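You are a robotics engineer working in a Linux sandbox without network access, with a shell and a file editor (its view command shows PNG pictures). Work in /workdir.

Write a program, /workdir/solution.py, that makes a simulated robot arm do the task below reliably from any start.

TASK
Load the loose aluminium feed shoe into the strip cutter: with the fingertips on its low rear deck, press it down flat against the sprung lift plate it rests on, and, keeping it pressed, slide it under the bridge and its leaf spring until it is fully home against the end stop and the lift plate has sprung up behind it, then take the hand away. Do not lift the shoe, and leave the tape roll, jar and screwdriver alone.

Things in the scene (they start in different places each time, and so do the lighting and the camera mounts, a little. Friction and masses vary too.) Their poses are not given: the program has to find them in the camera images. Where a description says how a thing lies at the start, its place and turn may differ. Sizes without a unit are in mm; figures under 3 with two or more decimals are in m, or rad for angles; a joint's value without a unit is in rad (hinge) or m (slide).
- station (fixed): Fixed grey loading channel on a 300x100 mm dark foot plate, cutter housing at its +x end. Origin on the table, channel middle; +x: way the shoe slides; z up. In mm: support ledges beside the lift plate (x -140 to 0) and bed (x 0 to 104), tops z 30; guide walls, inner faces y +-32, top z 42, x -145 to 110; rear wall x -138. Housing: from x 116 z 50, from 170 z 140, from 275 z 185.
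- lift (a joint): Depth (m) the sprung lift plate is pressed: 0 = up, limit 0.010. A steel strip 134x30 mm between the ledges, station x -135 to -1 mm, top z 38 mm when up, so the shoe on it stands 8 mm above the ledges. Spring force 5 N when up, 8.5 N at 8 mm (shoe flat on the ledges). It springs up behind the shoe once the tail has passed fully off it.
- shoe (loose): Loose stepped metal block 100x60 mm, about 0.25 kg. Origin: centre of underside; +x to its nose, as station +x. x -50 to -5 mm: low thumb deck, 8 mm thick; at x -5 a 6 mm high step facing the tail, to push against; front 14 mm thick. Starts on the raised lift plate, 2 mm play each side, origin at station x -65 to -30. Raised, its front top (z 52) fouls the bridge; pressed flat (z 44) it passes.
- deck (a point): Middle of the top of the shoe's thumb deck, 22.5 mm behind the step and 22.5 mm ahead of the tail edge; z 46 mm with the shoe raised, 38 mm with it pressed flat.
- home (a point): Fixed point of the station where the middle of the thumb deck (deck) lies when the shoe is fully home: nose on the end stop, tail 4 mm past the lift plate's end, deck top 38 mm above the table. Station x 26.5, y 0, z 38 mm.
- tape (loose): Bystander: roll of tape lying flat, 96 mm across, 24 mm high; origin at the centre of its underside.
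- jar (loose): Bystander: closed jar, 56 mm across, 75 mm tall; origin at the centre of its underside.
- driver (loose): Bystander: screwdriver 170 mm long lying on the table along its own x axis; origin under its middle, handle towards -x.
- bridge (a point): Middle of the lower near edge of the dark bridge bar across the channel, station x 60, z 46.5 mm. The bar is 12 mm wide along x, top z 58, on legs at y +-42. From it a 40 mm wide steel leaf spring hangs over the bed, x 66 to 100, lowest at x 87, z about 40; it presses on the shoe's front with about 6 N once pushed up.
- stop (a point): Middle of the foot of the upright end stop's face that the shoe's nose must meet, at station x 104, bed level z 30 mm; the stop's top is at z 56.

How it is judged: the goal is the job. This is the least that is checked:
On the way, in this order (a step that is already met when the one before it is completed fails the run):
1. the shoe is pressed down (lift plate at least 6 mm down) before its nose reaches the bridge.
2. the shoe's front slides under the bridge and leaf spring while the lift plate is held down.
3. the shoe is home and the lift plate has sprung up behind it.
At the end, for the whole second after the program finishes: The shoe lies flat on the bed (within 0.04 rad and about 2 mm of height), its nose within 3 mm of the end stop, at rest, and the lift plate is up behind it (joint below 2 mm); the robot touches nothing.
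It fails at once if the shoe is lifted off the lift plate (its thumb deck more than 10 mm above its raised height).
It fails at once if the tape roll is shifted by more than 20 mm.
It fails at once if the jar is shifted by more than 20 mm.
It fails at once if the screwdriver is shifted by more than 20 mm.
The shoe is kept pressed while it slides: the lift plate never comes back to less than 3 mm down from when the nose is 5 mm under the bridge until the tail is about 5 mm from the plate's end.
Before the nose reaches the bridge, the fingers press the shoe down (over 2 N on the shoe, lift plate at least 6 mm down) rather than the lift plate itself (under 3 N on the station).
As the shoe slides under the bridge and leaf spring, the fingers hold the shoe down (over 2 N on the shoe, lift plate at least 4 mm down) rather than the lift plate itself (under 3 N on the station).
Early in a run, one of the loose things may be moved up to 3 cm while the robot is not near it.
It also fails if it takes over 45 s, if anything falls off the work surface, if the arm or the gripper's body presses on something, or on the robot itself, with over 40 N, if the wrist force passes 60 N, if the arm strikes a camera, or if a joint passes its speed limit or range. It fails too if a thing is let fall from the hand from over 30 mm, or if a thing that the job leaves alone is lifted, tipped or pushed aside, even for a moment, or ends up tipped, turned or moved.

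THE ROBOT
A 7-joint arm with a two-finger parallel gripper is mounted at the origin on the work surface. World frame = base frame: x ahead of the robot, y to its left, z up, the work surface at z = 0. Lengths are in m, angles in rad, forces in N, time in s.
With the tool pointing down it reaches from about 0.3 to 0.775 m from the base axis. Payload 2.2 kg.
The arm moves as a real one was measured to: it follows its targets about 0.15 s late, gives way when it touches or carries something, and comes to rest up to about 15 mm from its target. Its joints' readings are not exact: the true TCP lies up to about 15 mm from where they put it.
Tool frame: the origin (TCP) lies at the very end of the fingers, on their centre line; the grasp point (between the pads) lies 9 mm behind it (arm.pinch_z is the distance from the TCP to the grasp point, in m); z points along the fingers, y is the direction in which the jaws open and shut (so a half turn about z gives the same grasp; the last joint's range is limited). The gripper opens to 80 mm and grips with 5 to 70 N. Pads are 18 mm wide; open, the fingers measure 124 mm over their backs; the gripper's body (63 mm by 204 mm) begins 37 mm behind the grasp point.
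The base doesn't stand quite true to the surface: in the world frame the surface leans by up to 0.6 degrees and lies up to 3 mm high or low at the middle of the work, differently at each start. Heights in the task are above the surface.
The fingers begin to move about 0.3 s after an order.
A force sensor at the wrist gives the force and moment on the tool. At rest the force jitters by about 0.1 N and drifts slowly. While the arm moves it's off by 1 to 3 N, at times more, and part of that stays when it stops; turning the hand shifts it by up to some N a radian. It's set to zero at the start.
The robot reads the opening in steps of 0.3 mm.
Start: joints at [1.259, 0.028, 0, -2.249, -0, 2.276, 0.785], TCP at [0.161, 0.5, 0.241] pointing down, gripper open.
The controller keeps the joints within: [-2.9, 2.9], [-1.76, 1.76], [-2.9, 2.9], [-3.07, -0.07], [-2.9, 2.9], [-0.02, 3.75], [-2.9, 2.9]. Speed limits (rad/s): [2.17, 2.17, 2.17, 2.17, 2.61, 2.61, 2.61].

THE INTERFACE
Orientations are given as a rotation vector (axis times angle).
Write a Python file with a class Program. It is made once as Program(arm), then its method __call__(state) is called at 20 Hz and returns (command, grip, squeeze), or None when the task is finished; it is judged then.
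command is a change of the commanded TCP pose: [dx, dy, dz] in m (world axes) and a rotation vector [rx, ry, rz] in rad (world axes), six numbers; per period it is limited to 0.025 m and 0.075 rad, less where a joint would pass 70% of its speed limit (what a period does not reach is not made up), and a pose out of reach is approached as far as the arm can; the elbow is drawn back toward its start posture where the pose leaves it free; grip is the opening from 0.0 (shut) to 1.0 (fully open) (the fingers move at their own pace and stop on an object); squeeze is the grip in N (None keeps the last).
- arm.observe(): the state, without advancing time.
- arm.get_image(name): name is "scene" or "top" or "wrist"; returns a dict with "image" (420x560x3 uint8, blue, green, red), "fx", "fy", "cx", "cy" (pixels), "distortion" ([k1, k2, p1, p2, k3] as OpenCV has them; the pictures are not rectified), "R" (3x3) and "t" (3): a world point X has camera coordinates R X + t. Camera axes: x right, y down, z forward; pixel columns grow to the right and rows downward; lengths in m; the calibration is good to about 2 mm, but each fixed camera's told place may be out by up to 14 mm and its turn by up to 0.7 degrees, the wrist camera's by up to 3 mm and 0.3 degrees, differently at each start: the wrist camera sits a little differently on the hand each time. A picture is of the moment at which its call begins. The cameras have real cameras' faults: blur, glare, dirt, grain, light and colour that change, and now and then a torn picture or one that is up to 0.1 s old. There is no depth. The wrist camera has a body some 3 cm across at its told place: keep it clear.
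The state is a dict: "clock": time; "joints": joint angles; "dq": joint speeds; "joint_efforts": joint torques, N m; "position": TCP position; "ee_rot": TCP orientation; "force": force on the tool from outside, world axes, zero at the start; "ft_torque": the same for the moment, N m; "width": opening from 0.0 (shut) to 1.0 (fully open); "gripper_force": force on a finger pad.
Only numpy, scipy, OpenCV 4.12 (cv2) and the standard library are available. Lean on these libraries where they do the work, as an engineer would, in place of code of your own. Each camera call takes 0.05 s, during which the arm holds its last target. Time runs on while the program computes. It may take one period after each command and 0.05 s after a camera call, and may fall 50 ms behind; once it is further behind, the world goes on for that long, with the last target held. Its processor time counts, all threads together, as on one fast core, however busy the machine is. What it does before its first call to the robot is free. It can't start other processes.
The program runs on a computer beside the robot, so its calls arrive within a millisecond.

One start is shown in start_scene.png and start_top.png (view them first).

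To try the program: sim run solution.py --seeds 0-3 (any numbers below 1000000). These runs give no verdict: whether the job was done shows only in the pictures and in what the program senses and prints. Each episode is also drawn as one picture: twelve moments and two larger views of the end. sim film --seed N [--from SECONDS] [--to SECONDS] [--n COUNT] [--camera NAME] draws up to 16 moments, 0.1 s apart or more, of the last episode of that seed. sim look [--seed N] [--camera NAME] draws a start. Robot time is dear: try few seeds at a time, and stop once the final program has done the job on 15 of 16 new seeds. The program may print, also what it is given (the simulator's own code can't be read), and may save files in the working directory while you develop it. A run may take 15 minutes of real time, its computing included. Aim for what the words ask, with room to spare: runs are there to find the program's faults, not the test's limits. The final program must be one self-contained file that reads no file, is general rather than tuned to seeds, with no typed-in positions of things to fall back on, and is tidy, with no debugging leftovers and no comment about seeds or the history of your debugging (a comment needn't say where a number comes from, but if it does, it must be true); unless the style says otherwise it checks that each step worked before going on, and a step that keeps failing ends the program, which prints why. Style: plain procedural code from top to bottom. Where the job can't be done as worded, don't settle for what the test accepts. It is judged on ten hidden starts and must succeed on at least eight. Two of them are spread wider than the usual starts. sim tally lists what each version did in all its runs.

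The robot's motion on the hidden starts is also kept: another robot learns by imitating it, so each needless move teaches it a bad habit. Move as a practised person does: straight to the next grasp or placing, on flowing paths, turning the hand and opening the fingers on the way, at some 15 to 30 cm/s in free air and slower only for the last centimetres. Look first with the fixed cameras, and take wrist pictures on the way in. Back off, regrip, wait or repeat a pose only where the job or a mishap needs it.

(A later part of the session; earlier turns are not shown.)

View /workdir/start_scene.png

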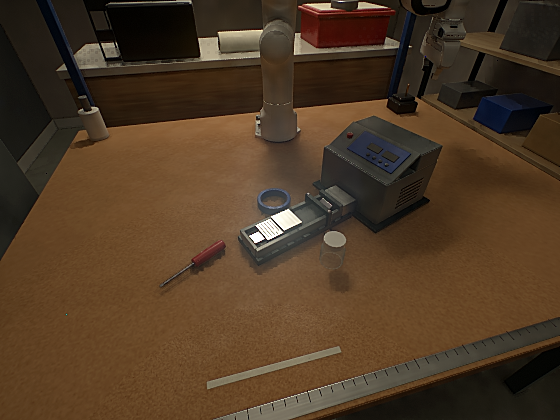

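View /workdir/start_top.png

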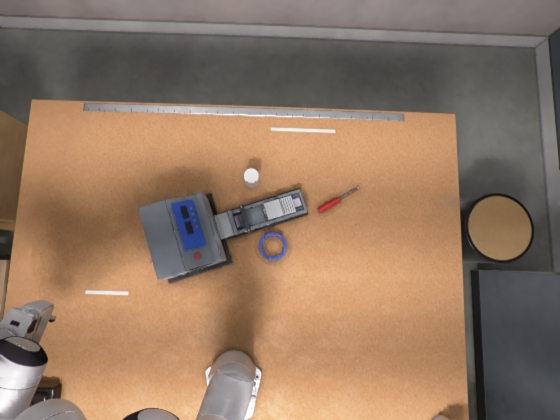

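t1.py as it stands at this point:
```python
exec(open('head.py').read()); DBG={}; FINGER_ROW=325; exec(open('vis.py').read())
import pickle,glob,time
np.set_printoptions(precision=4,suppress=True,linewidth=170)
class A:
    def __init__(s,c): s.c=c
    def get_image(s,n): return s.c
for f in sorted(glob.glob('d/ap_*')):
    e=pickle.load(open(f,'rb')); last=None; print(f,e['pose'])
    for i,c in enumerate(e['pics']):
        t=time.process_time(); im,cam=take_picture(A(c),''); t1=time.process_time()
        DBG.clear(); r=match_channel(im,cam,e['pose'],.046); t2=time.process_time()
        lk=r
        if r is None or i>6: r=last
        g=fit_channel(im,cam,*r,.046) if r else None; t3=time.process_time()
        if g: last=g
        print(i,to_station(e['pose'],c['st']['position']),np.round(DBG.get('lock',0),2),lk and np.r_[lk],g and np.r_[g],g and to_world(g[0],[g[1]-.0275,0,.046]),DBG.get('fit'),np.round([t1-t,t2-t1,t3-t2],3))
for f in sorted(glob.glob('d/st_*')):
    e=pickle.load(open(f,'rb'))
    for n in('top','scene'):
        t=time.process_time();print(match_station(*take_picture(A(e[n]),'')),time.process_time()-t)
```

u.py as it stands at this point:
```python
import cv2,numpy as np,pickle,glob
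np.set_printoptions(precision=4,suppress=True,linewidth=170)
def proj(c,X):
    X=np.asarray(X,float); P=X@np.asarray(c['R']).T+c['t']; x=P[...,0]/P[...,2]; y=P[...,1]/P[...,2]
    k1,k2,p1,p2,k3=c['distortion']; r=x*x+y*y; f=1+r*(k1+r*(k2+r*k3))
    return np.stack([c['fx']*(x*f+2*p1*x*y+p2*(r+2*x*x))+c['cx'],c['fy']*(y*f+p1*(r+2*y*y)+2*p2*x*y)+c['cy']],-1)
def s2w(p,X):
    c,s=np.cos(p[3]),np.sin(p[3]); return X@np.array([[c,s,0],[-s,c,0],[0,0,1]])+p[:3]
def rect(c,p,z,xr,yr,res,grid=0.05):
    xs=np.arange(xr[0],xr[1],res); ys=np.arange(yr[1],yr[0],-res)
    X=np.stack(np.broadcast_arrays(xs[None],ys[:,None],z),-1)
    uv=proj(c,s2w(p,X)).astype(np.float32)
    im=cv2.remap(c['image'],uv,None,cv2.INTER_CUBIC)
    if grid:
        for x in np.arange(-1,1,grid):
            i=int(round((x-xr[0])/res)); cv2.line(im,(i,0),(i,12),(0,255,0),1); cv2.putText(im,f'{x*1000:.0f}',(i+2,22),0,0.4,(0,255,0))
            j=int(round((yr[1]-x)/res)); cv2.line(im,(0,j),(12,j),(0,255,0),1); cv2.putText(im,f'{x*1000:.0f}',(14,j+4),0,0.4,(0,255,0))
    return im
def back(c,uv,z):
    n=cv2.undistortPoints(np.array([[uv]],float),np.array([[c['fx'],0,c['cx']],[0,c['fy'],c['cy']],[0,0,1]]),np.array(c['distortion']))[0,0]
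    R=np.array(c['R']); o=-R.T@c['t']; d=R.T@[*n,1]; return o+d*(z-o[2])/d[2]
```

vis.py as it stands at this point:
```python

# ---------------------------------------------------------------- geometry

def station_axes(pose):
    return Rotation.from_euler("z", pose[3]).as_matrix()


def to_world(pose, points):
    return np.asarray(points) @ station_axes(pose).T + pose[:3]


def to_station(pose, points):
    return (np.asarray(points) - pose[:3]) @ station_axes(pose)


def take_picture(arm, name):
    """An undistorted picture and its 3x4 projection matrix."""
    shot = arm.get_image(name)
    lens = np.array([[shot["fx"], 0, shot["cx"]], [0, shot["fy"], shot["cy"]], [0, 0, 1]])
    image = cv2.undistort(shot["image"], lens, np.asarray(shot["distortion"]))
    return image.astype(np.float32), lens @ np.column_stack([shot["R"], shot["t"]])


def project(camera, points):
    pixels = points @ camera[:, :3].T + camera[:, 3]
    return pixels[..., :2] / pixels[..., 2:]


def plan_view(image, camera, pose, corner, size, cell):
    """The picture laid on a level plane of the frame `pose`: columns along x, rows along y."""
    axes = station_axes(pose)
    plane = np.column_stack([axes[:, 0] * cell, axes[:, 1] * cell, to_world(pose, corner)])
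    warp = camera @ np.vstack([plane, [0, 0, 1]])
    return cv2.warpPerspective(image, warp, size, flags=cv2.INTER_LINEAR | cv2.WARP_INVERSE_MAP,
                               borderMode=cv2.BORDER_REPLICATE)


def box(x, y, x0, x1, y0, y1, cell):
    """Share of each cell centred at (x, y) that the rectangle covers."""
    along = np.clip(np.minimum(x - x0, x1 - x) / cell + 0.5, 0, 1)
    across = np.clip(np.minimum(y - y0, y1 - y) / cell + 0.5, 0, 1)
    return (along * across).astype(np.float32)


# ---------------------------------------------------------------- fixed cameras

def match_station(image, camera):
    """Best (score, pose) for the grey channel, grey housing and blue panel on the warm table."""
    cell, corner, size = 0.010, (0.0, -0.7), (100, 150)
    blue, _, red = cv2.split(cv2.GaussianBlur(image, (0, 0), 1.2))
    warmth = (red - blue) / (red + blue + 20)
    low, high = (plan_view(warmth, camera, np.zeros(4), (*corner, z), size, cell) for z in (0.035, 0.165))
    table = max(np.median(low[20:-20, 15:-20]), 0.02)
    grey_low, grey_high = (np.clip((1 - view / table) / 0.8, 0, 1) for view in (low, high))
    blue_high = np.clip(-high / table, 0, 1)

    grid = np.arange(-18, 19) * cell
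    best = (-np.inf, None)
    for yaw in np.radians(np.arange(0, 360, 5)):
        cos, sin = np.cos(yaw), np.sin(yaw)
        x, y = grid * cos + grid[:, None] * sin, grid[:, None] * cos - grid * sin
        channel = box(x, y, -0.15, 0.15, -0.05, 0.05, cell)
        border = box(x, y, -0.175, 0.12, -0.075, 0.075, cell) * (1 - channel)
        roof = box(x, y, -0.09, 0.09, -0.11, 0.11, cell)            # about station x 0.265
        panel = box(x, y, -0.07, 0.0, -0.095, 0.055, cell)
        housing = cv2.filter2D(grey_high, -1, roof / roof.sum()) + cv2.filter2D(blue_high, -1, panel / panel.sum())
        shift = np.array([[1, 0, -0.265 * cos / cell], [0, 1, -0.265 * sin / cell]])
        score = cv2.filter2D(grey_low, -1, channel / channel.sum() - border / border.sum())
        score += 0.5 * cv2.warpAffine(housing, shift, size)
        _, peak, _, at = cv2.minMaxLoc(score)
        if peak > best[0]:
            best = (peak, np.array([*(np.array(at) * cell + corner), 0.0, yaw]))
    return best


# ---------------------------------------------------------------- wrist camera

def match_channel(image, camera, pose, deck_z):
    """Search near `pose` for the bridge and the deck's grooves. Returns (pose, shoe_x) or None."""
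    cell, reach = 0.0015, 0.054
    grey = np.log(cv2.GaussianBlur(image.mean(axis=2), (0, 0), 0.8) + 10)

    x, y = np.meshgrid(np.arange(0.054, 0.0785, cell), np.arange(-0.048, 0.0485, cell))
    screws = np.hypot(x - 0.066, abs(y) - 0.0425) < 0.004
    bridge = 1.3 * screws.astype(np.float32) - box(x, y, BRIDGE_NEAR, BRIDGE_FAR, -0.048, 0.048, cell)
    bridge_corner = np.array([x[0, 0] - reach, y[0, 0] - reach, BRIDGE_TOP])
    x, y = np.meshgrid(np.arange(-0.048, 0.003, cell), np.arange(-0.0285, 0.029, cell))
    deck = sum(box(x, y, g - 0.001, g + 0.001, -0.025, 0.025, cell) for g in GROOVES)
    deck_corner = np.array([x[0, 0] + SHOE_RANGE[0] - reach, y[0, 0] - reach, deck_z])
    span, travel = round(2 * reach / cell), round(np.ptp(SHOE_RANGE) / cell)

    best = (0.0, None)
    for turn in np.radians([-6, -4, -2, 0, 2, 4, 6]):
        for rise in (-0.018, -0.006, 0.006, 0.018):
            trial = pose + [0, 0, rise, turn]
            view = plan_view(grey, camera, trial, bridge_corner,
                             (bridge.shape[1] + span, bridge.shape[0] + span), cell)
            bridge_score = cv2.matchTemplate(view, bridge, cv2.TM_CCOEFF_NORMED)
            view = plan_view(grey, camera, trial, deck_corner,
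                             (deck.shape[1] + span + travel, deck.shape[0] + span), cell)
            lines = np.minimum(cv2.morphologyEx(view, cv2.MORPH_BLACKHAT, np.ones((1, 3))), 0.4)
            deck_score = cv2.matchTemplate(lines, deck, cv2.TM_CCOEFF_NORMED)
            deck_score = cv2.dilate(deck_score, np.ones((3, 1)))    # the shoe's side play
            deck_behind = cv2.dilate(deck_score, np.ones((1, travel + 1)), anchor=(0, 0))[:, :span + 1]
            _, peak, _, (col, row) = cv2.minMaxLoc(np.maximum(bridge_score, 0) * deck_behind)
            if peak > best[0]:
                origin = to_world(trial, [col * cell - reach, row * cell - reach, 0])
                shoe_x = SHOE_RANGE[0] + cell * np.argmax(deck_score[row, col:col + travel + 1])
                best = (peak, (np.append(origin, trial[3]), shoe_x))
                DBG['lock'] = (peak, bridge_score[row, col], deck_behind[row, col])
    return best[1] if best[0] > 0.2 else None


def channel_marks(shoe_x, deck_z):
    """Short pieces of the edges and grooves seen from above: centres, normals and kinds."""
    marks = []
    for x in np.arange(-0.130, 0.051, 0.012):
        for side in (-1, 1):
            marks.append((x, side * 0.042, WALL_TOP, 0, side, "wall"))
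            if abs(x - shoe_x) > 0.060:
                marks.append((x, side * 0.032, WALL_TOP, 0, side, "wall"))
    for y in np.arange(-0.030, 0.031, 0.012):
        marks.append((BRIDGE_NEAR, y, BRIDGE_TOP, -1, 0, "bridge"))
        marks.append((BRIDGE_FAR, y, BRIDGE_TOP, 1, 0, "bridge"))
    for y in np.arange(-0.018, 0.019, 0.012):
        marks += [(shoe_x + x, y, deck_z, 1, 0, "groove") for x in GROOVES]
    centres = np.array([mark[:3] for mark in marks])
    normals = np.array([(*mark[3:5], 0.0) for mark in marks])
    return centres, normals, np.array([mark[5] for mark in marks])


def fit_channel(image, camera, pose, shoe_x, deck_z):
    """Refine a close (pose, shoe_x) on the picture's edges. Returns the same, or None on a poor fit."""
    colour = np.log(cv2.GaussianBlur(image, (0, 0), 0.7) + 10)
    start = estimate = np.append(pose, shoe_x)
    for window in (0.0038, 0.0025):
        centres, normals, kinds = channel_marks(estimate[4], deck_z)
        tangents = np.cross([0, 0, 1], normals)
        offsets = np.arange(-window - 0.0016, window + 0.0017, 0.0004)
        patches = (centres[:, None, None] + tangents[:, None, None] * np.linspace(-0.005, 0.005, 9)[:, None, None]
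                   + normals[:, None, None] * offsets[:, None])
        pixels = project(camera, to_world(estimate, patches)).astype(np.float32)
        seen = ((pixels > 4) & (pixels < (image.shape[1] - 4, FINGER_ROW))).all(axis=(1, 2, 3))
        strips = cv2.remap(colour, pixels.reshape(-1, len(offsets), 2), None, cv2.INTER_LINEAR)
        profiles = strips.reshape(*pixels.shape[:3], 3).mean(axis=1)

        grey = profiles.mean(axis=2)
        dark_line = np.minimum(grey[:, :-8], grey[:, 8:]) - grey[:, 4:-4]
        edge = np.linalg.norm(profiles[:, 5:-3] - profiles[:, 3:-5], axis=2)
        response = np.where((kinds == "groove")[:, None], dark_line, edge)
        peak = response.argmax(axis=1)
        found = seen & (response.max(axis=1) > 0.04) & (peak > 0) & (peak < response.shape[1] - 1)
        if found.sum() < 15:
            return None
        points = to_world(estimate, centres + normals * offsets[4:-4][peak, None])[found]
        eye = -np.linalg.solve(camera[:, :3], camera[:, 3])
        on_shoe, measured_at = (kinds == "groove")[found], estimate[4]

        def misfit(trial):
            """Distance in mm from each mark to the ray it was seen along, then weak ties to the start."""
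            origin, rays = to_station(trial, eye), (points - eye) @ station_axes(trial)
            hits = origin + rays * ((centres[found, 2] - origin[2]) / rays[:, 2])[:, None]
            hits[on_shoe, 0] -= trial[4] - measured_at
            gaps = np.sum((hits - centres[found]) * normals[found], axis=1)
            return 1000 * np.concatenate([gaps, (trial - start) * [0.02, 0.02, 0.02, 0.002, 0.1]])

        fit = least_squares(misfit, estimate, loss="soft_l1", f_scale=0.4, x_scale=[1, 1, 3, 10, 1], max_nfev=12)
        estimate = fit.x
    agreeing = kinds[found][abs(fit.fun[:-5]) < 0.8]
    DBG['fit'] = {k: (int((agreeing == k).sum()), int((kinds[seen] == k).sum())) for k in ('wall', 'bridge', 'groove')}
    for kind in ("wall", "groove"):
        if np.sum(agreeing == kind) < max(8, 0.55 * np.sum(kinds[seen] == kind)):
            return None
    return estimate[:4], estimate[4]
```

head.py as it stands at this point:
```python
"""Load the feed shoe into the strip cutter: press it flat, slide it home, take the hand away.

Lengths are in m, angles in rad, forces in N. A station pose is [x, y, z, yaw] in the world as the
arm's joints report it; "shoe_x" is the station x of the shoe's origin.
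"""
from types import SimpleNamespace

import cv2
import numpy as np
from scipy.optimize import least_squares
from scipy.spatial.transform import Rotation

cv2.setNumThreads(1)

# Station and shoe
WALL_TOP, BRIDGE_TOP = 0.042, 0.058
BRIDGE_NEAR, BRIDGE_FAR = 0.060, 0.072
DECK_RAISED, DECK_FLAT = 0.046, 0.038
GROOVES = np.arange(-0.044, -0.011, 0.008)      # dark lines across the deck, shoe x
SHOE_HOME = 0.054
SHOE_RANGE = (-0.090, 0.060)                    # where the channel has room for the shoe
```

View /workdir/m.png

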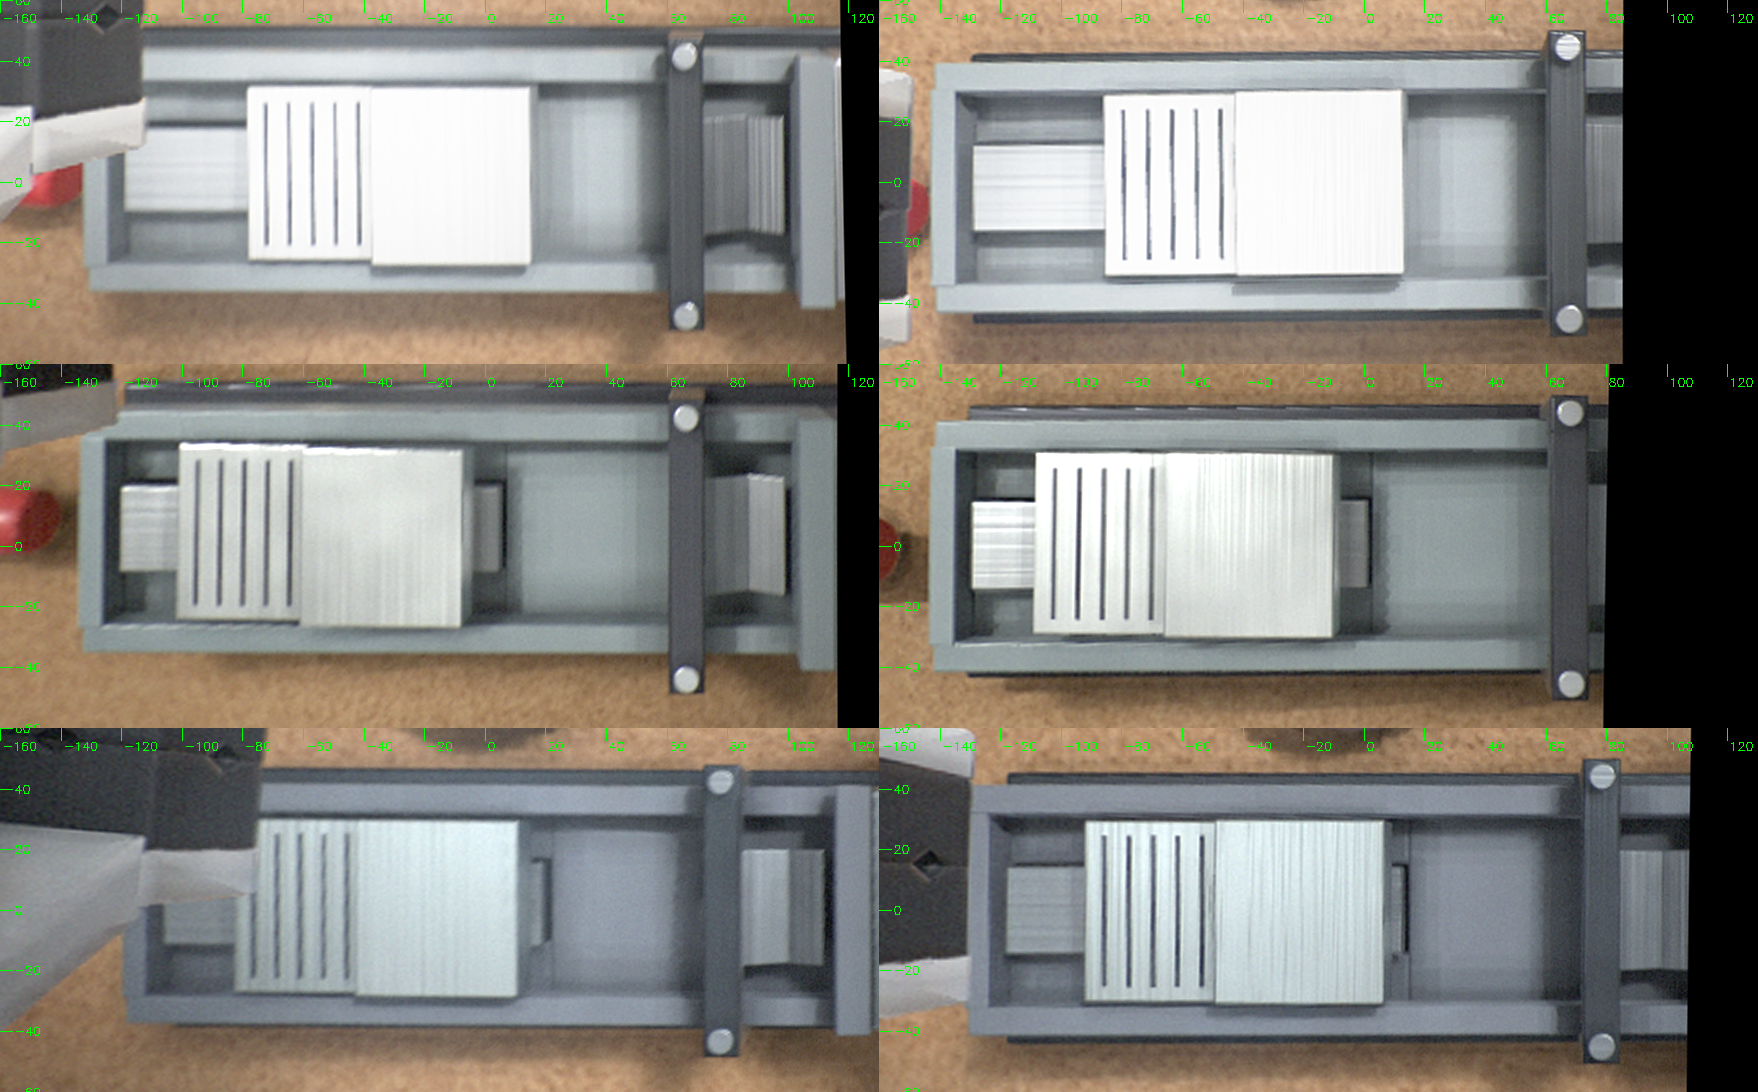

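```bash
cd /workdir; python3 - <<'E'
s=open('vis.py').read()
i=s.index('def match_channel')
s=s[:i]+'''def match_channel(image, camera, pose, deck_z):
    """Search near `pose` for the bridge's screws and the deck's grooves: (pose, shoe_x), or None.

    The plan views have 1 mm cells, so the whole numbers here are mm.
    """
    reach, pad = 55, 55
    first, last = (round(1000 * x) for x in SHOE_RANGE)
    span, screw_y = 2 * reach + 1, round(1000 * SCREW_Y)
    grey = np.log(cv2.GaussianBlur(image.mean(axis=2), (0, 0), 0.6) + 10)

    def shifted(view, x, y, width=span):
        return view[pad + y:pad + y + span, pad + x:pad + x + width]

    best = (MIN_CHANNEL_SCORE, None)
    for turn in np.radians([-6, -4, -2, 0, 2, 4, 6]):
        for rise in (-0.018, -0.006, 0.006, 0.018):
            trial = pose + [0, 0, rise, turn]
            edge = -0.001 * (reach + pad)

            view = plan_view(grey, camera, trial, (SCREW_X + edge, edge, SCREW_TOP), (span + 2 * pad,) * 2, 0.001)
            head, flank, bar = cv2.blur(view, (5, 5)), cv2.blur(view, (1, 5)), cv2.blur(view, (7, 65))
            screws = [shifted(head, 0, y) - np.maximum((shifted(flank, -5, y) + shifted(flank, 5, y)) / 2,
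                                                       shifted(bar, 0, 0)) for y in (-screw_y, screw_y)]
            bridge = np.maximum(np.minimum(*screws), 0)

            width = span + last - first
            view = plan_view(grey, camera, trial, (SHOE_RANGE[0] + edge, edge, deck_z),
                             (width + pad, span + 2 * pad), 0.001)
            lines = cv2.blur(cv2.morphologyEx(cv2.blur(view, (1, 5)), cv2.MORPH_BLACKHAT, np.ones((1, 5))), (2, 49))
            on = [shifted(lines, round(1000 * x), 0, width) for x in GROOVES]
            between = [shifted(lines, round(1000 * x) + 4, 0, width) for x in GROOVES[:-1]]
            deck = (sum(on) / len(on) + np.minimum.reduce(on)) / 2 - sum(between) / len(between)
            deck = cv2.dilate(np.maximum(deck, 0), np.ones((3, 1)))         # the shoe's side play
            deck_in_range = cv2.dilate(deck, np.ones((1, last - first + 1)), anchor=(0, 0))[:, :span]

            _, peak, _, (col, row) = cv2.minMaxLoc(np.sqrt(bridge * deck_in_range))
            if peak > best[0]:
                origin = to_world(trial, [0.001 * (col - reach), 0.001 * (row - reach), 0])
                shoe_x = 0.001 * (first + np.argmax(deck[row, col:col + last - first + 1]))
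                best = (peak, (np.append(origin, trial[3]), shoe_x))
                DBG['lock'] = (peak, bridge[row, col], deck_in_range[row, col])
    return best[1]


def channel_marks(shoe_x, deck_z):
    """Short pieces of the edges and grooves seen from above: centres, normals and kinds."""
    marks = []
    for side in (-1, 1):
        for x in np.arange(-0.130, 0.051, 0.012):
            marks.append((x, side * 0.042, WALL_TOP, 0, side, "wall"))
            if abs(x - shoe_x) > 0.060:
                marks.append((x, side * 0.032, WALL_TOP, 0, side, "wall"))
        for angle in np.arange(12) * np.pi / 6:
            cos, sin = np.cos(angle), np.sin(angle)
            marks.append((SCREW_X + SCREW_RADIUS * cos, side * SCREW_Y + SCREW_RADIUS * sin, SCREW_TOP,
                          cos, sin, "screw"))
    for y in np.arange(-0.018, 0.019, 0.012):
        marks += [(shoe_x + x, y, deck_z, 1, 0, "groove") for x in GROOVES]
    centres = np.array([mark[:3] for mark in marks])
    normals = np.array([(*mark[3:5], 0.0) for mark in marks])
    return centres, normals, np.array([mark[5] for mark in marks])

'''+s[s.index('\ndef fit_channel'):]
s=s.replace("tangents = np.cross([0, 0, 1], normals)",'tangents = np.cross([0, 0, 1], normals) * np.where(kinds == "screw", 0.2, 1)[:, None]')
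s=s.replace('''        response = np.where((kinds == "groove")[:, None], dark_line, edge)
''','''        bright_rim = grey[:, 3:-5] - grey[:, 5:-3]
        response = np.select([kinds[:, None] == "groove", kinds[:, None] == "screw"], [dark_line, bright_rim], edge)
''').replace("'bridge', 'groove'","'screw', 'groove'")
open('vis.py','w').write(s)
h=open('head.py').read().replace('''WALL_TOP, BRIDGE_TOP = 0.042, 0.058
BRIDGE_NEAR, BRIDGE_FAR = 0.060, 0.072
''','''WALL_TOP = 0.042
SCREW_X, SCREW_Y, SCREW_TOP, SCREW_RADIUS = 0.066, 0.043, 0.060, 0.004     # two bright heads on the bridge
''')+'''# Vision
FINGER_ROW = 325                                # the fingers fill the wrist picture below this row
MIN_STATION_SCORE = 1.0
MIN_CHANNEL_SCORE = 0.06
'''
open('head.py','w').write(h)
E
python3 t1.py | cut -c1-260
```

```text
d/ap_1799217509358596010.pkl [ 0.616 -0.02   0.     1.117]
0 [0.0595 0.2266 0.2442] [0.14 0.17 0.12] [ 0.6059 -0.0396  0.006   1.0472 -0.033 ] None None None [0.005 0.112 0.013]
1 [0.031  0.1674 0.2435] [0.19 0.16 0.24] [ 0.5925 -0.0363  0.018   1.117  -0.022 ] [ 0.5898 -0.0319  0.0216  1.1169 -0.0235] [ 0.5674 -0.0777  0.0676] {'wall': (16, 21), 'screw': (3, 12), 'groove': (12, 12)} [0.003 0.108 0.029]
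2 [0.0072 0.1137 0.2425] [0.39 0.59 0.26] [ 0.6085 -0.0353  0.006   1.117  -0.037 ] [ 0.6052 -0.0334  0.0112  1.1068 -0.0351] [ 0.5772 -0.0894  0.0572] {'wall': (29, 30), 'screw': (20, 24), 'groove': (20, 20)} [0.005 0.13  0.024]
3 [-0.0136  0.0666  0.2416] [0.34 0.59 0.2 ] [ 0.6076 -0.0348  0.006   1.117  -0.037 ] [ 0.6054 -0.0333  0.0116  1.1062 -0.035 ] [ 0.5774 -0.0892  0.0576] {'wall': (22, 36), 'screw': (20, 24), 'groove': (20, 20)} [0.004 0.112 0.025]
4 [-0.0305  0.0311  0.241 ] [0.32 0.56 0.19] [ 0.6063 -0.0331  0.006   1.117  -0.038 ] [ 0.6059 -0.0334  0.011   1.1107 -0.0356] [ 0.5779 -0.0899  0.057 ] {'wall': (42, 42), 'screw': (23, 24), 'groove': (20, 20)} [0.005 0.103 0.022]
5 [-0.04    0.0084  0.24  ] [0.34 0.54 0.22] [ 0.6063 -0.0331  0.006   1.117  -0.038 ] [ 0.6061 -0.0333  0.0109  1.1136 -0.0359] [ 0.5781 -0.0902  0.0569] {'wall': (43, 44), 'screw': (24, 24), 'groove': (20, 20)} [0.004 0.108 0.021]
6 [-0.0441  0.0002  0.2349] [0.36 0.53 0.25] [ 0.6054 -0.0326  0.006   1.117  -0.038 ] [ 0.6059 -0.0334  0.0106  1.1174 -0.036 ] [ 0.5781 -0.0905  0.0566] {'wall': (43, 44), 'screw': (24, 24), 'groove': (20, 20)} [0.004 0.1   0.021]
7 [-0.0613  0.0009  0.1868] [0.11 0.11 0.11] [ 0.5962 -0.0423 -0.006   1.0821 -0.029 ] [ 0.6066 -0.0327  0.0115  1.1189 -0.0359] [ 0.5789 -0.0898  0.0575] {'wall': (35, 40), 'screw': (0, 0), 'groove': (20, 20)} [0.004 0.104 0.022]
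8 [-0.0614  0.0013  0.1842] [0.14 0.15 0.13] [ 0.5953 -0.0418 -0.006   1.0821 -0.029 ] [ 0.6065 -0.0329  0.0108  1.1186 -0.036 ] [ 0.5788 -0.09    0.0568] {'wall': (37, 40), 'screw': (0, 0), 'groove': (20, 20)} [0.004 0.12  0.024]
9 [-0.071   0.0016  0.1366] [0.07 0.02 0.2 ] [ 0.5671 -0.0584  0.006   1.1519  0.003 ] [ 0.6073 -0.0324  0.0105  1.1215 -0.0359] [ 0.5797 -0.0895  0.0565] {'wall': (24, 24), 'screw': (0, 0), 'groove': (20, 20)} [0.004 0.113 0.015]
10 [-0.0702  0.002   0.1346] [0.06 0.02 0.19] [ 0.5671 -0.0584  0.006   1.1519  0.003 ] [ 0.6071 -0.0324  0.0103  1.122  -0.0359] [ 0.5796 -0.0896  0.0563] {'wall': (24, 24), 'screw': (0, 0), 'groove': (20, 20)} [0.003 0.096 0.018]
11 [-0.0706  0.0026  0.0869] 0 None [ 0.6077 -0.0319  0.0103  1.1189 -0.0359] [ 0.58   -0.089   0.0563] {'wall': (18, 18), 'screw': (0, 0), 'groove': (12, 12)} [0.004 0.123 0.029]
d/ap_1799217509545707459.pkl [ 0.512 -0.02   0.     1.117]
0 [0.0806 0.1905 0.2388] [0.18 0.2  0.15] [ 0.524  -0.04    0.006   1.0821 -0.053 ] None None {'wall': (10, 10), 'screw': (11, 12), 'groove': (0, 0)} [0.004 0.111 0.021]
1 [0.0457 0.1442 0.243 ] [0.17 0.18 0.16] [ 0.5228 -0.0413  0.006   1.0472 -0.052 ] None None {'wall': (22, 22), 'screw': (11, 12), 'groove': (0, 0)} [0.002 0.063 0.018]
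2 [0.0155 0.0992 0.2431] [0.4  0.66 0.24] [ 0.5256 -0.0378  0.006   1.117  -0.056 ] [ 0.5266 -0.0383  0.0042  1.1185 -0.0577] [ 0.4893 -0.1149  0.0502] {'wall': (34, 34), 'screw': (20, 24), 'groove': (12, 12)} [0.003 0.1   0.025]
3 [-0.009   0.0609  0.2427] [0.44 0.69 0.29] [ 0.5292 -0.0395 -0.006   1.117  -0.063 ] None None {'wall': (20, 40), 'screw': (14, 24), 'groove': (20, 20)} [0.004 0.104 0.024]
4 [-0.0273  0.031   0.2422] [0.46 0.7  0.31] [ 0.5283 -0.0391 -0.006   1.117  -0.062 ] [ 0.5274 -0.0388  0.0032  1.1228 -0.058 ] [ 0.4903 -0.1159  0.0492] {'wall': (44, 44), 'screw': (24, 24), 'groove': (20, 20)} [0.006 0.101 0.024]
5 [-0.0396  0.0106  0.2411] [0.46 0.68 0.31] [ 0.5274 -0.0386  0.006   1.117  -0.056 ] [ 0.5279 -0.0387  0.0016  1.1251 -0.059 ] [ 0.4906 -0.1167  0.0476] {'wall': (44, 44), 'screw': (24, 24), 'groove': (20, 20)} [0.005 0.117 0.022]
6 [-0.0446  0.0036  0.2365] [0.46 0.68 0.31] [ 0.5261 -0.0391  0.006   1.117  -0.056 ] [ 0.5277 -0.0387  0.0014  1.1298 -0.0592] [ 0.4907 -0.1171  0.0474] {'wall': (44, 44), 'screw': (22, 23), 'groove': (20, 20)} [0.005 0.117 0.027]
7 [-0.0618  0.0017  0.1882] 0 None [ 0.5281 -0.0374  0.0023  1.1283 -0.0591] [ 0.491  -0.1157  0.0483] {'wall': (40, 40), 'screw': (0, 0), 'groove': (20, 20)} [0.004 0.122 0.02 ]
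8 [-0.0626  0.0019  0.1861] 0 None [ 0.528  -0.0375  0.0021  1.1295 -0.0591] [ 0.491  -0.1158  0.0481] {'wall': (40, 40), 'screw': (0, 0), 'groove': (20, 20)} [0.004 0.111 0.021]
9 [-0.0716  0.0024  0.1374] [0.08 0.02 0.3 ] [ 0.5248 -0.0812  0.006   1.0821 -0.015 ] [ 0.5286 -0.0355  0.0045  1.1127 -0.0591] [ 0.4903 -0.1131  0.0505] {'wall': (18, 28), 'screw': (0, 0), 'groove': (20, 20)} [0.004 0.116 0.028]
10 [-0.0713  0.0023  0.1358] [0.08 0.03 0.2 ] [ 0.5065 -0.0779  0.006   1.0123 -0.01  ] [ 0.5285 -0.0352  0.0049  1.1123 -0.059 ] [ 0.4902 -0.1128  0.0509] {'wall': (16, 28), 'screw': (0, 0), 'groove': (20, 20)} [0.004 0.125 0.023]
11 [-0.0715  0.0032  0.0877] [0.06 0.02 0.2 ] [ 0.5168 -0.0878  0.006   1.0123 -0.004 ] [ 0.528  -0.033   0.0059  1.1265 -0.059 ] [ 0.4908 -0.1111  0.0519] {'wall': (18, 21), 'screw': (0, 0), 'groove': (8, 8)} [0.003 0.153 0.029]
d/ap_1799217510522695250.pkl [0.536  0.172  0.     1.9548]
0 [0.1266 0.0846 0.2414] [0.14 0.39 0.05] [ 0.5481  0.1499  0.006   1.9548 -0.054 ] None None {'wall': (12, 15), 'screw': (21, 24), 'groove': (0, 0)} [0.004 0.123 0.022]
1 [0.0809 0.0641 0.2422] [0.26 0.46 0.14] [ 0.5494  0.1494  0.006   1.9548 -0.054 ] None None {'wall': (16, 22), 'screw': (23, 24), 'groove': (0, 0)} [0.004 0.121 0.021]
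2 [0.041  0.0444 0.2412] [0.28 0.49 0.16] [ 0.5494  0.1494  0.006   1.9548 -0.053 ] None None {'wall': (26, 27), 'screw': (23, 24), 'groove': (0, 0)} [0.004 0.119 0.016]
3 [0.007  0.0272 0.2408] [0.28 0.5  0.16] [ 0.5494  0.1494  0.006   1.9548 -0.054 ] [ 0.5499  0.1492  0.0066  1.9516 -0.0532] [0.5799 0.0743 0.0526] {'wall': (33, 33), 'screw': (24, 24), 'groove': (14, 14)} [0.003 0.104 0.021]
4 [-0.0198  0.0134  0.2401] [0.31 0.49 0.2 ] [ 0.5494  0.1494  0.006   1.9548 -0.053 ] [ 0.5502  0.1492  0.0068  1.9523 -0.0531] [0.5802 0.0744 0.0528] {'wall': (36, 37), 'screw': (24, 24), 'groove': (20, 20)} [0.003 0.106 0.02 ]
5 [-0.0366  0.0045  0.2395] [0.35 0.48 0.26] [ 0.5494  0.1494  0.006   1.9548 -0.054 ] [ 0.5502  0.1494  0.0065  1.9552 -0.0537] [0.5806 0.0742 0.0525] {'wall': (40, 44), 'screw': (24, 24), 'groove': (20, 20)} [0.003 0.11  0.028]
6 [-0.0431  0.002   0.2352] [0.42 0.47 0.37] [ 0.5485  0.149   0.006   1.9548 -0.054 ] [ 0.5482  0.1476  0.0193  1.9621 -0.0467] [0.5765 0.079  0.0653] {'wall': (34, 40), 'screw': (15, 24), 'groove': (20, 20)} [0.005 0.119 0.028]
7 [-0.0603  0.0031  0.1869] [0.35 0.39 0.31] [ 0.5504  0.1498  0.006   1.9548 -0.053 ] [ 0.5496  0.1475  0.015   1.9574 -0.0475] [0.5779 0.078  0.061 ] {'wall': (30, 36), 'screw': (1, 1), 'groove': (20, 20)} [0.002 0.119 0.023]
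8 [-0.0608  0.0028  0.1852] [0.34 0.4  0.29] [ 0.5494  0.1494  0.006   1.9548 -0.053 ] [ 0.5493  0.148   0.0148  1.9587 -0.0481] [0.5779 0.078  0.0608] {'wall': (30, 36), 'screw': (8, 14), 'groove': (20, 20)} [0.004 0.121 0.02 ]
9 [-0.0703  0.0026  0.1367] [0.15 0.09 0.25] [ 0.5703  0.1352  0.006   1.9548 -0.032 ] [ 0.5509  0.1475  0.0107  1.9578 -0.0482] [0.5794 0.0774 0.0567] {'wall': (25, 28), 'screw': (0, 0), 'groove': (16, 16)} [0.004 0.119 0.021]
10 [-0.0696  0.0025  0.135 ] [0.13 0.09 0.18] [ 0.5683  0.1359  0.006   1.9199 -0.033 ] [ 0.551   0.1472  0.01    1.9557 -0.0482] [0.5794 0.077  0.056 ] {'wall': (26, 30), 'screw': (0, 0), 'groove': (12, 12)} [0.003 0.098 0.019]
11 [-0.0699  0.0032  0.087 ] [0.07 0.11 0.04] [ 0.5948  0.1337  0.006   1.85   -0.014 ] None None {'wall': (20, 22), 'screw': (0, 0), 'groove': (0, 0)} [0.004 0.123 0.025]
(1.4998068809509277, array([ 0.61  , -0.03  ,  0.    ,  1.1345])) 0.31218836300000063
(1.288017749786377, array([ 0.58  , -0.01  ,  0.    ,  1.1345])) 0.30449023099999994
(1.7352218627929688, array([0.54  , 0.17  , 0.    , 2.0071])) 0.32508879900000043
(1.4118788242340088, array([0.58  , 0.12  , 0.    , 2.0071])) 0.361729414
```

```bash
cd /workdir; python3 -c "
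from u import *
from scipy.spatial.transform import Rotation as R
e=pickle.load(open(sorted(glob.glob('d/ap_*'))[0],'rb'))
for st,p in e['log'][::2]: print(round(st['clock'],2),round(st['width'],2),p,(st['position']-p)*1000,np.round(st['force'],1),np.degrees(R.from_rotvec(st['ee_rot']).as_matrix()[:2,2]).round(1))
"
```

```text
0.0 1.0 [0.1614 0.4992 0.2396] [-0.3605  0.4578 -0.0003] [0. 0. 0.] [-0.1 -0.2]
0.47 1.0 [0.1642 0.4956 0.2396] [-3.1633  4.0283 -0.0038] [-0.1 -0.  -0. ] [-0.1 -0.2]
0.57 1.0 [0.1696 0.4887 0.2396] [-8.5747 10.9197 -0.0143] [-0.3 -0.  -0.1] [-0.1 -0.2]
0.67 1.0 [0.1775 0.4787 0.2396] [-14.8997  20.0055  -0.4309] [-0.9  0.7  0.5] [-0.1 -0.2]
0.77 0.92 [0.1876 0.4659 0.2396] [-19.1735  28.5287  -2.4569] [-1.8  0.6  0.7] [-0.1 -0.5]
0.87 0.8 [0.1997 0.4505 0.2397] [-21.4013  35.1819  -4.6149] [-0.7  0.3 -0.7] [-0.3 -0.8]
0.97 0.68 [0.2137 0.4327 0.2397] [-23.1882  40.3055  -5.3192] [-1.1  0.1 -0.9] [-0.4 -1.1]
1.07 0.56 [0.2294 0.4128 0.2397] [-25.5916  44.3362  -4.8479] [-0.5  1.6 -0.2] [-0.6 -1.2]
1.17 0.43 [0.2465 0.3911 0.2397] [-28.225   47.3694  -4.0362] [-0.   0.4 -0.6] [-0.8 -1.3]
1.27 0.31 [0.2648 0.3678 0.2397] [-30.5067  49.5254  -3.3988] [-0.8  0.7 -0.2] [-0.9 -1.5]
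1.37 0.18 [0.2843 0.3431 0.2397] [-32.3978  51.0709  -3.0097] [-0.5  1.9 -0.7] [-1.  -1.6]
1.47 0.06 [0.3046 0.3173 0.2397] [-33.99    52.2026  -2.685 ] [-0.2  0.3 -0.4] [-1.2 -1.6]
1.57 0.01 [0.3256 0.2906 0.2398] [-35.3166  53.0334  -2.3537] [-0.8  0.5  0. ] [-1.2 -1.5]
1.67 0.0 [0.347  0.2634 0.2398] [-36.4995  53.4221  -1.9978] [ 0.4 -0.3  0.1] [-1.3 -1.4]
1.77 0.0 [0.3688 0.2357 0.2398] [-37.5923  53.3612  -1.5488] [-0.5  1.8 -0.8] [-1.3 -1.2]
1.87 0.0 [0.3907 0.208  0.2398] [-38.584  52.911  -0.995] [ 0.4 -0.   0. ] [-1.2 -1. ]
1.97 0.0 [0.4124 0.1803 0.2398] [-39.8624  51.9678  -0.888 ] [ 1.2 -0.4 -0.2] [-1.2 -0.7]
2.07 0.0 [0.4339 0.153  0.2399] [-42.7153  50.1832  -0.9754] [ 0.3 -0.4 -0.8] [-1.  -0.3]
2.17 0.0 [0.4549 0.1264 0.2399] [-45.5534  48.3216   0.8326] [-0.8  0.  -0.7] [-0.7  0.3]
2.27 0.0 [0.4752 0.1006 0.2399] [-46.6615  46.1289   3.371 ] [-0.2  0.6  0.7] [-0.3  0.5]
2.42 0.0 [0.4947 0.0759 0.2399] [-36.7991  30.3936   5.1897] [ 1.3 -1.4  0.4] [0.2 0.1]
2.52 0.0 [0.513  0.0526 0.2399] [-40.752   36.045    4.0855] [-0.8 -0.1 -0.5] [ 0.3 -0.1]
2.67 0.0 [0.5301 0.0309 0.2399] [-34.3789  31.4737   3.4931] [ 0.6 -0.3 -0.1] [ 0.6 -0.2]
2.77 0.0 [0.5458 0.011  0.24  ] [-35.5611  33.3361   2.7906] [ 0.7  1.2 -1. ] [ 0.8 -0.3]
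2.92 0.0 [ 0.5597 -0.0068  0.24  ] [-27.6912  25.2763   2.8078] [ 1.5 -0.7  0.1] [ 1.3 -0.3]
3.02 0.0 [ 0.5719 -0.0222  0.24  ] [-27.3839  25.6483   1.9905] [-0.6 -1.3  0.6] [ 1.6 -0.4]
3.17 0.0 [ 0.582 -0.035  0.24 ] [-20.2134  17.4108   1.611 ] [ 0.1 -0.6 -0.4] [ 1.9 -0.6]
3.27 0.0 [ 0.5899 -0.045   0.24  ] [-19.2407  15.6952   1.1524] [ 0.2 -0.3  0.2] [ 1.8 -0.8]
3.42 0.0 [ 0.5953 -0.0519  0.24  ] [-12.5402   9.0594   1.0067] [-0.3 -0.5  0.5] [ 1.7 -0.9]
3.52 0.0 [ 0.5981 -0.0555  0.24  ] [-9.5733  5.7021  0.3704] [ 0.4  0.1 -0.5] [ 1.5 -0.9]
3.67 0.0 [ 0.5974 -0.0582  0.2337] [-2.3896  1.9764  5.9103] [ 0.1 -0.3 -0.2] [ 1.4 -1. ]
3.77 0.0 [ 0.5952 -0.0627  0.2213] [ 1.9553  4.5252 17.8537] [ 0.5 -0.1  0.7] [ 1.3 -1. ]
3.87 0.0 [ 0.593  -0.0672  0.2087] [ 3.5279  7.6242 26.1858] [0.6 0.7 0.9] [ 0.9 -0.9]
4.02 0.0 [ 0.5908 -0.0717  0.1963] [ 0.7245  6.0087 22.5955] [-0.4  0.5 -0.1] [-0.7 -0.8]
4.12 0.0 [ 0.5897 -0.0739  0.19  ] [ 0.1249  4.4265 18.6472] [ 0.6 -0.5  0.4] [-1.2 -0.8]
4.22 0.0 [ 0.5897 -0.0739  0.19  ] [-1.7035  0.6823  7.2386] [ 0.1 -0.7  0.1] [-1.4 -0.8]
4.32 0.0 [ 0.5897 -0.0739  0.19  ] [-2.79   -2.1516 -1.2878] [-0.3 -0.4 -1.4] [-1.5 -0.8]
4.42 0.0 [ 0.5897 -0.0739  0.19  ] [-2.0391 -1.8705 -2.8535] [-0.3  0.1  0. ] [-1.3 -0.6]
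4.52 0.0 [ 0.5891 -0.0751  0.1837] [-0.7933  0.3547  3.0826] [ 0.1  0.1 -0.2] [-1.2 -0.5]
4.67 0.0 [ 0.5881 -0.0773  0.1713] [ 0.6409  3.2958 14.9562] [ 0.  -0.1  0. ] [-1.1 -0.2]
4.77 0.0 [ 0.587  -0.0795  0.1588] [ 0.9782  4.8828 25.462 ] [-0.1 -0.3  1.2] [-1.1 -0.1]
4.92 0.0 [ 0.5859 -0.0818  0.1463] [-1.5635  3.6542 23.7534] [ 0.1 -0.1  0.1] [-1.2 -0.1]
5.02 0.0 [ 0.5853 -0.0829  0.14  ] [-2.0517  2.6391 19.1847] [ 0.4 -0.4  0. ] [-1.3 -0.3]
5.12 0.0 [ 0.5853 -0.0829  0.14  ] [-2.9487  0.7186  7.4156] [-0.8  0.1 -0.8] [-1.3 -0.4]
5.22 0.0 [ 0.5853 -0.0829  0.14  ] [-3.0807 -0.7587 -1.4329] [ 0.4 -0.6 -1. ] [-1.4 -0.5]
5.32 0.0 [ 0.5853 -0.0829  0.14  ] [-2.5225 -0.6759 -3.446 ] [ 0.1  0.1 -0.2] [-1.2 -0.4]
5.42 0.0 [ 0.5853 -0.0829  0.1338] [-1.864  -0.2183  2.8672] [-0.   0.2 -0.2] [-1.1 -0.2]
5.57 0.0 [ 0.5853 -0.0829  0.1213] [-1.6101  0.2977 14.9497] [-0.  -0.2  0.1] [-1. -0.]
5.67 0.0 [ 0.5853 -0.0829  0.1087] [-1.8572  0.7196 25.8244] [0.7 0.1 1.5] [-1.   0.1]
5.82 0.0 [ 0.5853 -0.0829  0.0963] [-3.5961  0.8759 24.5293] [-0.1 -0.4  0.2] [-1.2  0.1]
5.92 0.0 [ 0.5853 -0.0829  0.09  ] [-3.7993  0.6448 19.5095] [ 0.4 -0.3  0.6] [-1.2  0. ]
6.02 0.0 [ 0.5853 -0.0829  0.09  ] [-4.0203  0.6688  7.4262] [-0.1  0.3 -0.1] [-1.2 -0.1]
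6.12 0.0 [ 0.5853 -0.0829  0.09  ] [-4.2753  0.608  -1.8349] [-0.2  0.3 -1.2] [-1.2 -0.1]
6.22 0.0 [ 0.5853 -0.0829  0.09  ] [-3.8882  0.6093 -3.8615] [-0.5 -0.2  0.1] [-1.1 -0.1]
6.32 0.0 [ 0.5853 -0.0829  0.09  ] [-2.6032  0.5607 -3.0648] [-0.1 -0.1  0.2] [-0.9  0. ]
```

```bash
cd /workdir; python3 - <<'E'
s=open('vis.py').read()
i=s.index('def match_channel'); j=s.index('def channel_marks')
s=s[:i]+'''def match_screws(grey, camera, pose):
    """Best (contrast, x, y) near `pose` for the bridge's two screw heads. Whole numbers are mm."""
    reach, pad_x, pad_y = 55, 8, 48
    corner = (SCREW_X - 0.001 * (reach + pad_x), -0.001 * (reach + pad_y), SCREW_TOP)
    span = 2 * reach + 1
    view = plan_view(grey, camera, pose, corner, (span + 2 * pad_x, span + 2 * pad_y), 0.001)
    head, flank, bar = cv2.blur(view, (5, 5)), cv2.blur(view, (1, 5)), cv2.blur(view, (7, 65))

    def at(layer, x, y):
        return layer[pad_y + y:pad_y + y + span, pad_x + x:pad_x + x + span]

    screw_y = round(1000 * SCREW_Y)
    left, right = (at(head, 0, y) - np.maximum((at(flank, -5, y) + at(flank, 5, y)) / 2, at(bar, 0, 0))
                   for y in (screw_y, -screw_y))
    _, peak, _, (col, row) = cv2.minMaxLoc(np.minimum(left, right))
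    return max(peak, 0.0), 0.001 * (col - reach), 0.001 * (row - reach)


def match_grooves(grey, camera, pose, deck_z, reach):
    """Best (contrast, shoe_x, y) along the channel for all five grooves. Whole numbers are mm."""
    pad_x, pad_y = 48, 28
    corner = (SHOE_RANGE[0] - 0.001 * pad_x, -0.001 * (reach + pad_y), deck_z)
    length = round(1000 * np.ptp(SHOE_RANGE))
    view = plan_view(grey, camera, pose, corner, (length + pad_x, 2 * (reach + pad_y) + 1), 0.001)
    lines = cv2.morphologyEx(cv2.blur(view, (1, 5)), cv2.MORPH_BLACKHAT, np.ones((1, 5)))
    lines = cv2.blur(lines, (2, 49))[pad_y:-pad_y]
    columns = pad_x + np.round(1000 * GROOVES).astype(int)
    on = np.array([lines[:, c:c + length] for c in columns])
    between = np.array([lines[:, c + 4:c + 4 + length] for c in columns[:-1]])
    _, peak, _, (col, row) = cv2.minMaxLoc((on.mean(axis=0) + on.min(axis=0)) / 2 - between.mean(axis=0))
    return max(peak, 0.0), SHOE_RANGE[0] + 0.001 * (col - 0.5), 0.001 * (row - reach)


'''+s[j:]
s=s.replace('''    colour = np.log(cv2.GaussianBlur(image, (0, 0), 0.7) + 10)
''','')
s=s.replace("def fit_channel(image, camera, pose, shoe_x, deck_z):","def fit_channel(grey, camera, pose, shoe_x, deck_z):")
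s=s.replace('''marks.append((x, side * 0.032, WALL_TOP, 0, side, "wall"))''','''marks.append((x, side * 0.032, WALL_TOP, 0, -side, "wall"))''')
s=s.replace('''centres, normals and kinds."""''','''centres, normals (bright to dark), kinds."""''')
s=s.replace("(image.shape[1] - 4, FINGER_ROW)","(grey.shape[1] - 4, FINGER_ROW)")
i=s.index("        strips = cv2.remap"); j=s.index("        peak = response.argmax")
s=s[:i]+'''        strips = cv2.remap(grey, pixels.reshape(-1, len(offsets), 2), None, cv2.INTER_LINEAR)
        profiles = strips.reshape(pixels.shape[:3]).mean(axis=1)
        dark_line = np.minimum(profiles[:, :-8], profiles[:, 8:]) - profiles[:, 4:-4]
        falling_edge = profiles[:, 3:-5] - profiles[:, 5:-3]
        response = np.where(kinds[:, None] == "groove", dark_line, falling_edge)
'''+s[j:]
s=s.replace("[0.02, 0.02, 0.02, 0.002, 0.1]","[0.1, 0.02, 0.02, 0.002, 0.02]")
s=s.replace('''    return estimate[:4], estimate[4]
''','''    return estimate[:4], estimate[4]


def sight_shoe(arm, pose, deck_z, search):
    """One wrist picture: the station's pose and shoe_x, or None if the picture doesn't show them.

    With `search` the pose may be centimetres out and the bridge must be in view; without, it is
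    close, and the shoe and the guide walls are enough.
    """
    image, camera = take_picture(arm, "wrist")
    grey = np.log(cv2.GaussianBlur(image[..., 0], (0, 0), 0.6) + 10)    # in blue the table is dark
    if search:
        best = (0.0, None, None)
        for turn in np.radians([-6, -4, -2, 0, 2, 4, 6]):
            for rise in (-0.018, -0.006, 0.006, 0.018):
                trial = pose + [0, 0, rise, turn]
                screws, x, y = match_screws(grey, camera, trial)
                if screws < MIN_SCREW_CONTRAST:
                    continue
                trial[:3] = to_world(trial, [x, y, 0])
                grooves, shoe_x, _ = match_grooves(grey, camera, trial, deck_z, 2)
                if grooves > MIN_GROOVE_CONTRAST and screws * grooves > best[0]:
                    best = (screws * grooves, trial, shoe_x)
                    DBG['lock'] = (screws, grooves)
        _, pose, shoe_x = best
        if pose is None:
            return None
    else:
        grooves, shoe_x, y = match_grooves(grey, camera, pose, deck_z, 10)
        DBG['lock'] = (0, grooves)
        if grooves < MIN_GROOVE_CONTRAST:
            return None
        pose = np.append(to_world(pose, [0, y, 0]), pose[3])
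    return fit_channel(grey, camera, pose, shoe_x, deck_z)
''')
open('vis.py','w').write(s)
h=open('head.py').read().replace('MIN_CHANNEL_SCORE = 0.06\n','MIN_SCREW_CONTRAST, MIN_GROOVE_CONTRAST = 0.15, 0.04\n')
open('head.py','w').write(h)
E
cat > t1.py <<'E'
exec(open('head.py').read()); DBG={}; exec(open('vis.py').read())
import pickle,glob,time
np.set_printoptions(precision=4,suppress=True,linewidth=170)
class A:
    def __init__(s,c): s.c=c
    def get_image(s,n): return s.c
for f in sorted(glob.glob('d/ap_*')):
    e=pickle.load(open(f,'rb')); last=None; print(f,e['pose'])
    for i,c in enumerate(e['pics']):
        t=time.process_time(); DBG.clear()
        srch=last is None or i<7
        g=sight_shoe(A(c),e['pose'] if srch else last[0],.046,srch)
        if g: last=g
        print(i,to_station(e['pose'],c['st']['position']),np.round(DBG.get('lock',0),2),g and np.r_[g],g and to_world(g[0],[g[1]-.0275,0,.046]),list(DBG.get('fit',{}).values()),round(time.process_time()-t,3))
E
python3 t1.py
```

```text
d/ap_1799217509358596010.pkl [ 0.616 -0.02   0.     1.117]
0 [0.0595 0.2266 0.2442] [0.19 0.11] None None [] 0.038
1 [0.031  0.1674 0.2435] [0.17 0.17] None None [(12, 24), (3, 12), (12, 12)] 0.057
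2 [0.0072 0.1137 0.2425] [0.57 0.24] [ 0.6051 -0.0336  0.0111  1.1059 -0.0348] [ 0.5772 -0.0893  0.0571] [(29, 30), (20, 24), (20, 20)] 0.054
3 [-0.0136  0.0666  0.2416] [0.58 0.17] [ 0.6047 -0.0329  0.0137  1.1076 -0.034 ] [ 0.5772 -0.0879  0.0597] [(26, 36), (17, 24), (20, 20)] 0.052
4 [-0.0305  0.0311  0.241 ] [0.54 0.16] [ 0.6059 -0.0334  0.0108  1.1106 -0.0356] [ 0.5779 -0.0899  0.0568] [(42, 42), (22, 24), (20, 20)] 0.045
5 [-0.04    0.0084  0.24  ] [0.52 0.2 ] [ 0.606  -0.0333  0.011   1.1134 -0.0358] [ 0.5781 -0.0901  0.057 ] [(42, 44), (23, 24), (20, 20)] 0.032
6 [-0.0441  0.0002  0.2349] [0.51 0.22] [ 0.6058 -0.0335  0.0104  1.1162 -0.0359] [ 0.578  -0.0905  0.0564] [(42, 44), (24, 24), (20, 20)] 0.032
7 [-0.0613  0.0009  0.1868] [0.   0.25] [ 0.606  -0.0342  0.0107  1.1186 -0.0346] [ 0.5789 -0.0901  0.0567] [(38, 40), (0, 0), (20, 20)] 0.017
8 [-0.0614  0.0013  0.1842] [0.   0.29] [ 0.6053 -0.0354  0.0108  1.1186 -0.0332] [ 0.5788 -0.09    0.0568] [(39, 40), (0, 0), (20, 20)] 0.02
9 [-0.071   0.0016  0.1366] [0.   0.34] [ 0.6055 -0.0362  0.0104  1.1189 -0.0318] [ 0.5796 -0.0895  0.0564] [(27, 28), (0, 0), (20, 20)] 0.015
10 [-0.0702  0.002   0.1346] [0.   0.32] [ 0.6048 -0.0373  0.0102  1.1208 -0.0306] [ 0.5795 -0.0896  0.0562] [(26, 26), (0, 0), (20, 20)] 0.015
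11 [-0.0706  0.0026  0.0869] [0.   0.22] [ 0.6048 -0.0378  0.0101  1.1193 -0.0293] [ 0.58   -0.0889  0.0561] [(16, 16), (0, 0), (12, 12)] 0.014
d/ap_1799217509545707459.pkl [ 0.512 -0.02   0.     1.117]
0 [0.0806 0.1905 0.2388] [0.21 0.14] None None [(10, 11), (10, 12), (0, 0)] 0.05
1 [0.0457 0.1442 0.243 ] [0.18 0.14] None None [(19, 21), (11, 12), (0, 0)] 0.071
2 [0.0155 0.0992 0.2431] [0.63 0.22] [ 0.5263 -0.0383  0.0046  1.1197 -0.0572] [ 0.4894 -0.1145  0.0506] [(34, 34), (21, 24), (12, 12)] 0.067
3 [-0.009   0.0609  0.2427] [0.66 0.26] [ 0.5261 -0.0382  0.0062  1.1219 -0.0563] [ 0.4897 -0.1137  0.0522] [(22, 40), (17, 24), (20, 20)] 0.062
4 [-0.0273  0.031   0.2422] [0.67 0.29] [ 0.5274 -0.0389  0.0031  1.1225 -0.0579] [ 0.4904 -0.1159  0.0491] [(44, 44), (24, 24), (20, 20)] 0.065
5 [-0.0396  0.0106  0.2411] [0.64 0.3 ] [ 0.5278 -0.0388  0.0016  1.125  -0.0588] [ 0.4906 -0.1167  0.0476] [(44, 44), (24, 24), (20, 20)] 0.064
6 [-0.0446  0.0036  0.2365] [0.65 0.29] [ 0.5277 -0.0388  0.0013  1.1296 -0.0591] [ 0.4907 -0.1171  0.0473] [(44, 44), (21, 23), (20, 20)] 0.064
7 [-0.0618  0.0017  0.1882] [0.   0.36] [ 0.5276 -0.0383  0.0022  1.1295 -0.0582] [ 0.4911 -0.1158  0.0482] [(40, 40), (0, 0), (20, 20)] 0.029
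8 [-0.0626  0.0019  0.1861] [0.   0.36] [ 0.5276 -0.0381  0.0022  1.1289 -0.0584] [ 0.4909 -0.1157  0.0482] [(32, 40), (0, 0), (20, 20)] 0.029
9 [-0.0716  0.0024  0.1374] [0.   0.47] None None [(15, 28), (0, 0), (20, 20)] 0.032
10 [-0.0713  0.0023  0.1358] [0.   0.46] None None [(15, 28), (0, 0), (20, 20)] 0.028
11 [-0.0715  0.0032  0.0877] [0.   0.31] [ 0.5281 -0.035   0.0043  1.1181 -0.0582] [ 0.4906 -0.1121  0.0503] [(18, 22), (0, 0), (8, 8)] 0.027
d/ap_1799217510522695250.pkl [0.536  0.172  0.     1.9548]
0 [0.1266 0.0846 0.2414] [0.37 0.04] None None [(11, 15), (20, 24), (0, 0)] 0.031
1 [0.0809 0.0641 0.2422] [0.43 0.13] None None [(16, 22), (21, 24), (0, 0)] 0.032
2 [0.041  0.0444 0.2412] [0.46 0.15] None None [(26, 27), (20, 24), (0, 0)] 0.029
3 [0.007  0.0272 0.2408] [0.46 0.13] [ 0.55    0.1491  0.0068  1.9512 -0.0529] [0.5798 0.0744 0.0528] [(32, 33), (23, 24), (14, 14)] 0.03
4 [-0.0198  0.0134  0.2401] [0.46 0.19] [ 0.5502  0.1491  0.0067  1.9528 -0.0531] [0.5803 0.0744 0.0527] [(36, 37), (24, 24), (20, 20)] 0.033
5 [-0.0366  0.0045  0.2395] [0.45 0.23] [ 0.5502  0.1494  0.0062  1.9547 -0.0537] [0.5807 0.0741 0.0522] [(41, 44), (22, 24), (20, 20)] 0.031
6 [-0.0431  0.002   0.2352] [0.44 0.34] [ 0.5501  0.1493  0.0066  1.9577 -0.0537] [0.5808 0.074  0.0526] [(39, 44), (22, 24), (20, 20)] 0.03
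7 [-0.0603  0.0031  0.1869] [0.   0.34] [ 0.5504  0.1506  0.0067  1.9557 -0.0543] [0.5811 0.0747 0.0527] [(34, 38), (6, 6), (20, 20)] 0.013
8 [-0.0608  0.0028  0.1852] [0.   0.27] [ 0.5501  0.1505  0.0061  1.9573 -0.0545] [0.5811 0.0745 0.0521] [(31, 36), (7, 7), (20, 20)] 0.013
9 [-0.0703  0.0026  0.1367] [0.   0.24] [ 0.5515  0.1486  0.0065  1.9579 -0.0513] [0.5813 0.0756 0.0525] [(28, 28), (0, 0), (16, 16)] 0.014
10 [-0.0696  0.0025  0.135 ] [0.   0.19] [ 0.5526  0.1456  0.0064  1.96   -0.0481] [0.5813 0.0757 0.0524] [(31, 32), (0, 0), (14, 14)] 0.013
11 [-0.0699  0.0032  0.087 ] [0.   0.04] None None [(11, 24), (0, 0), (3, 20)] 0.013
```

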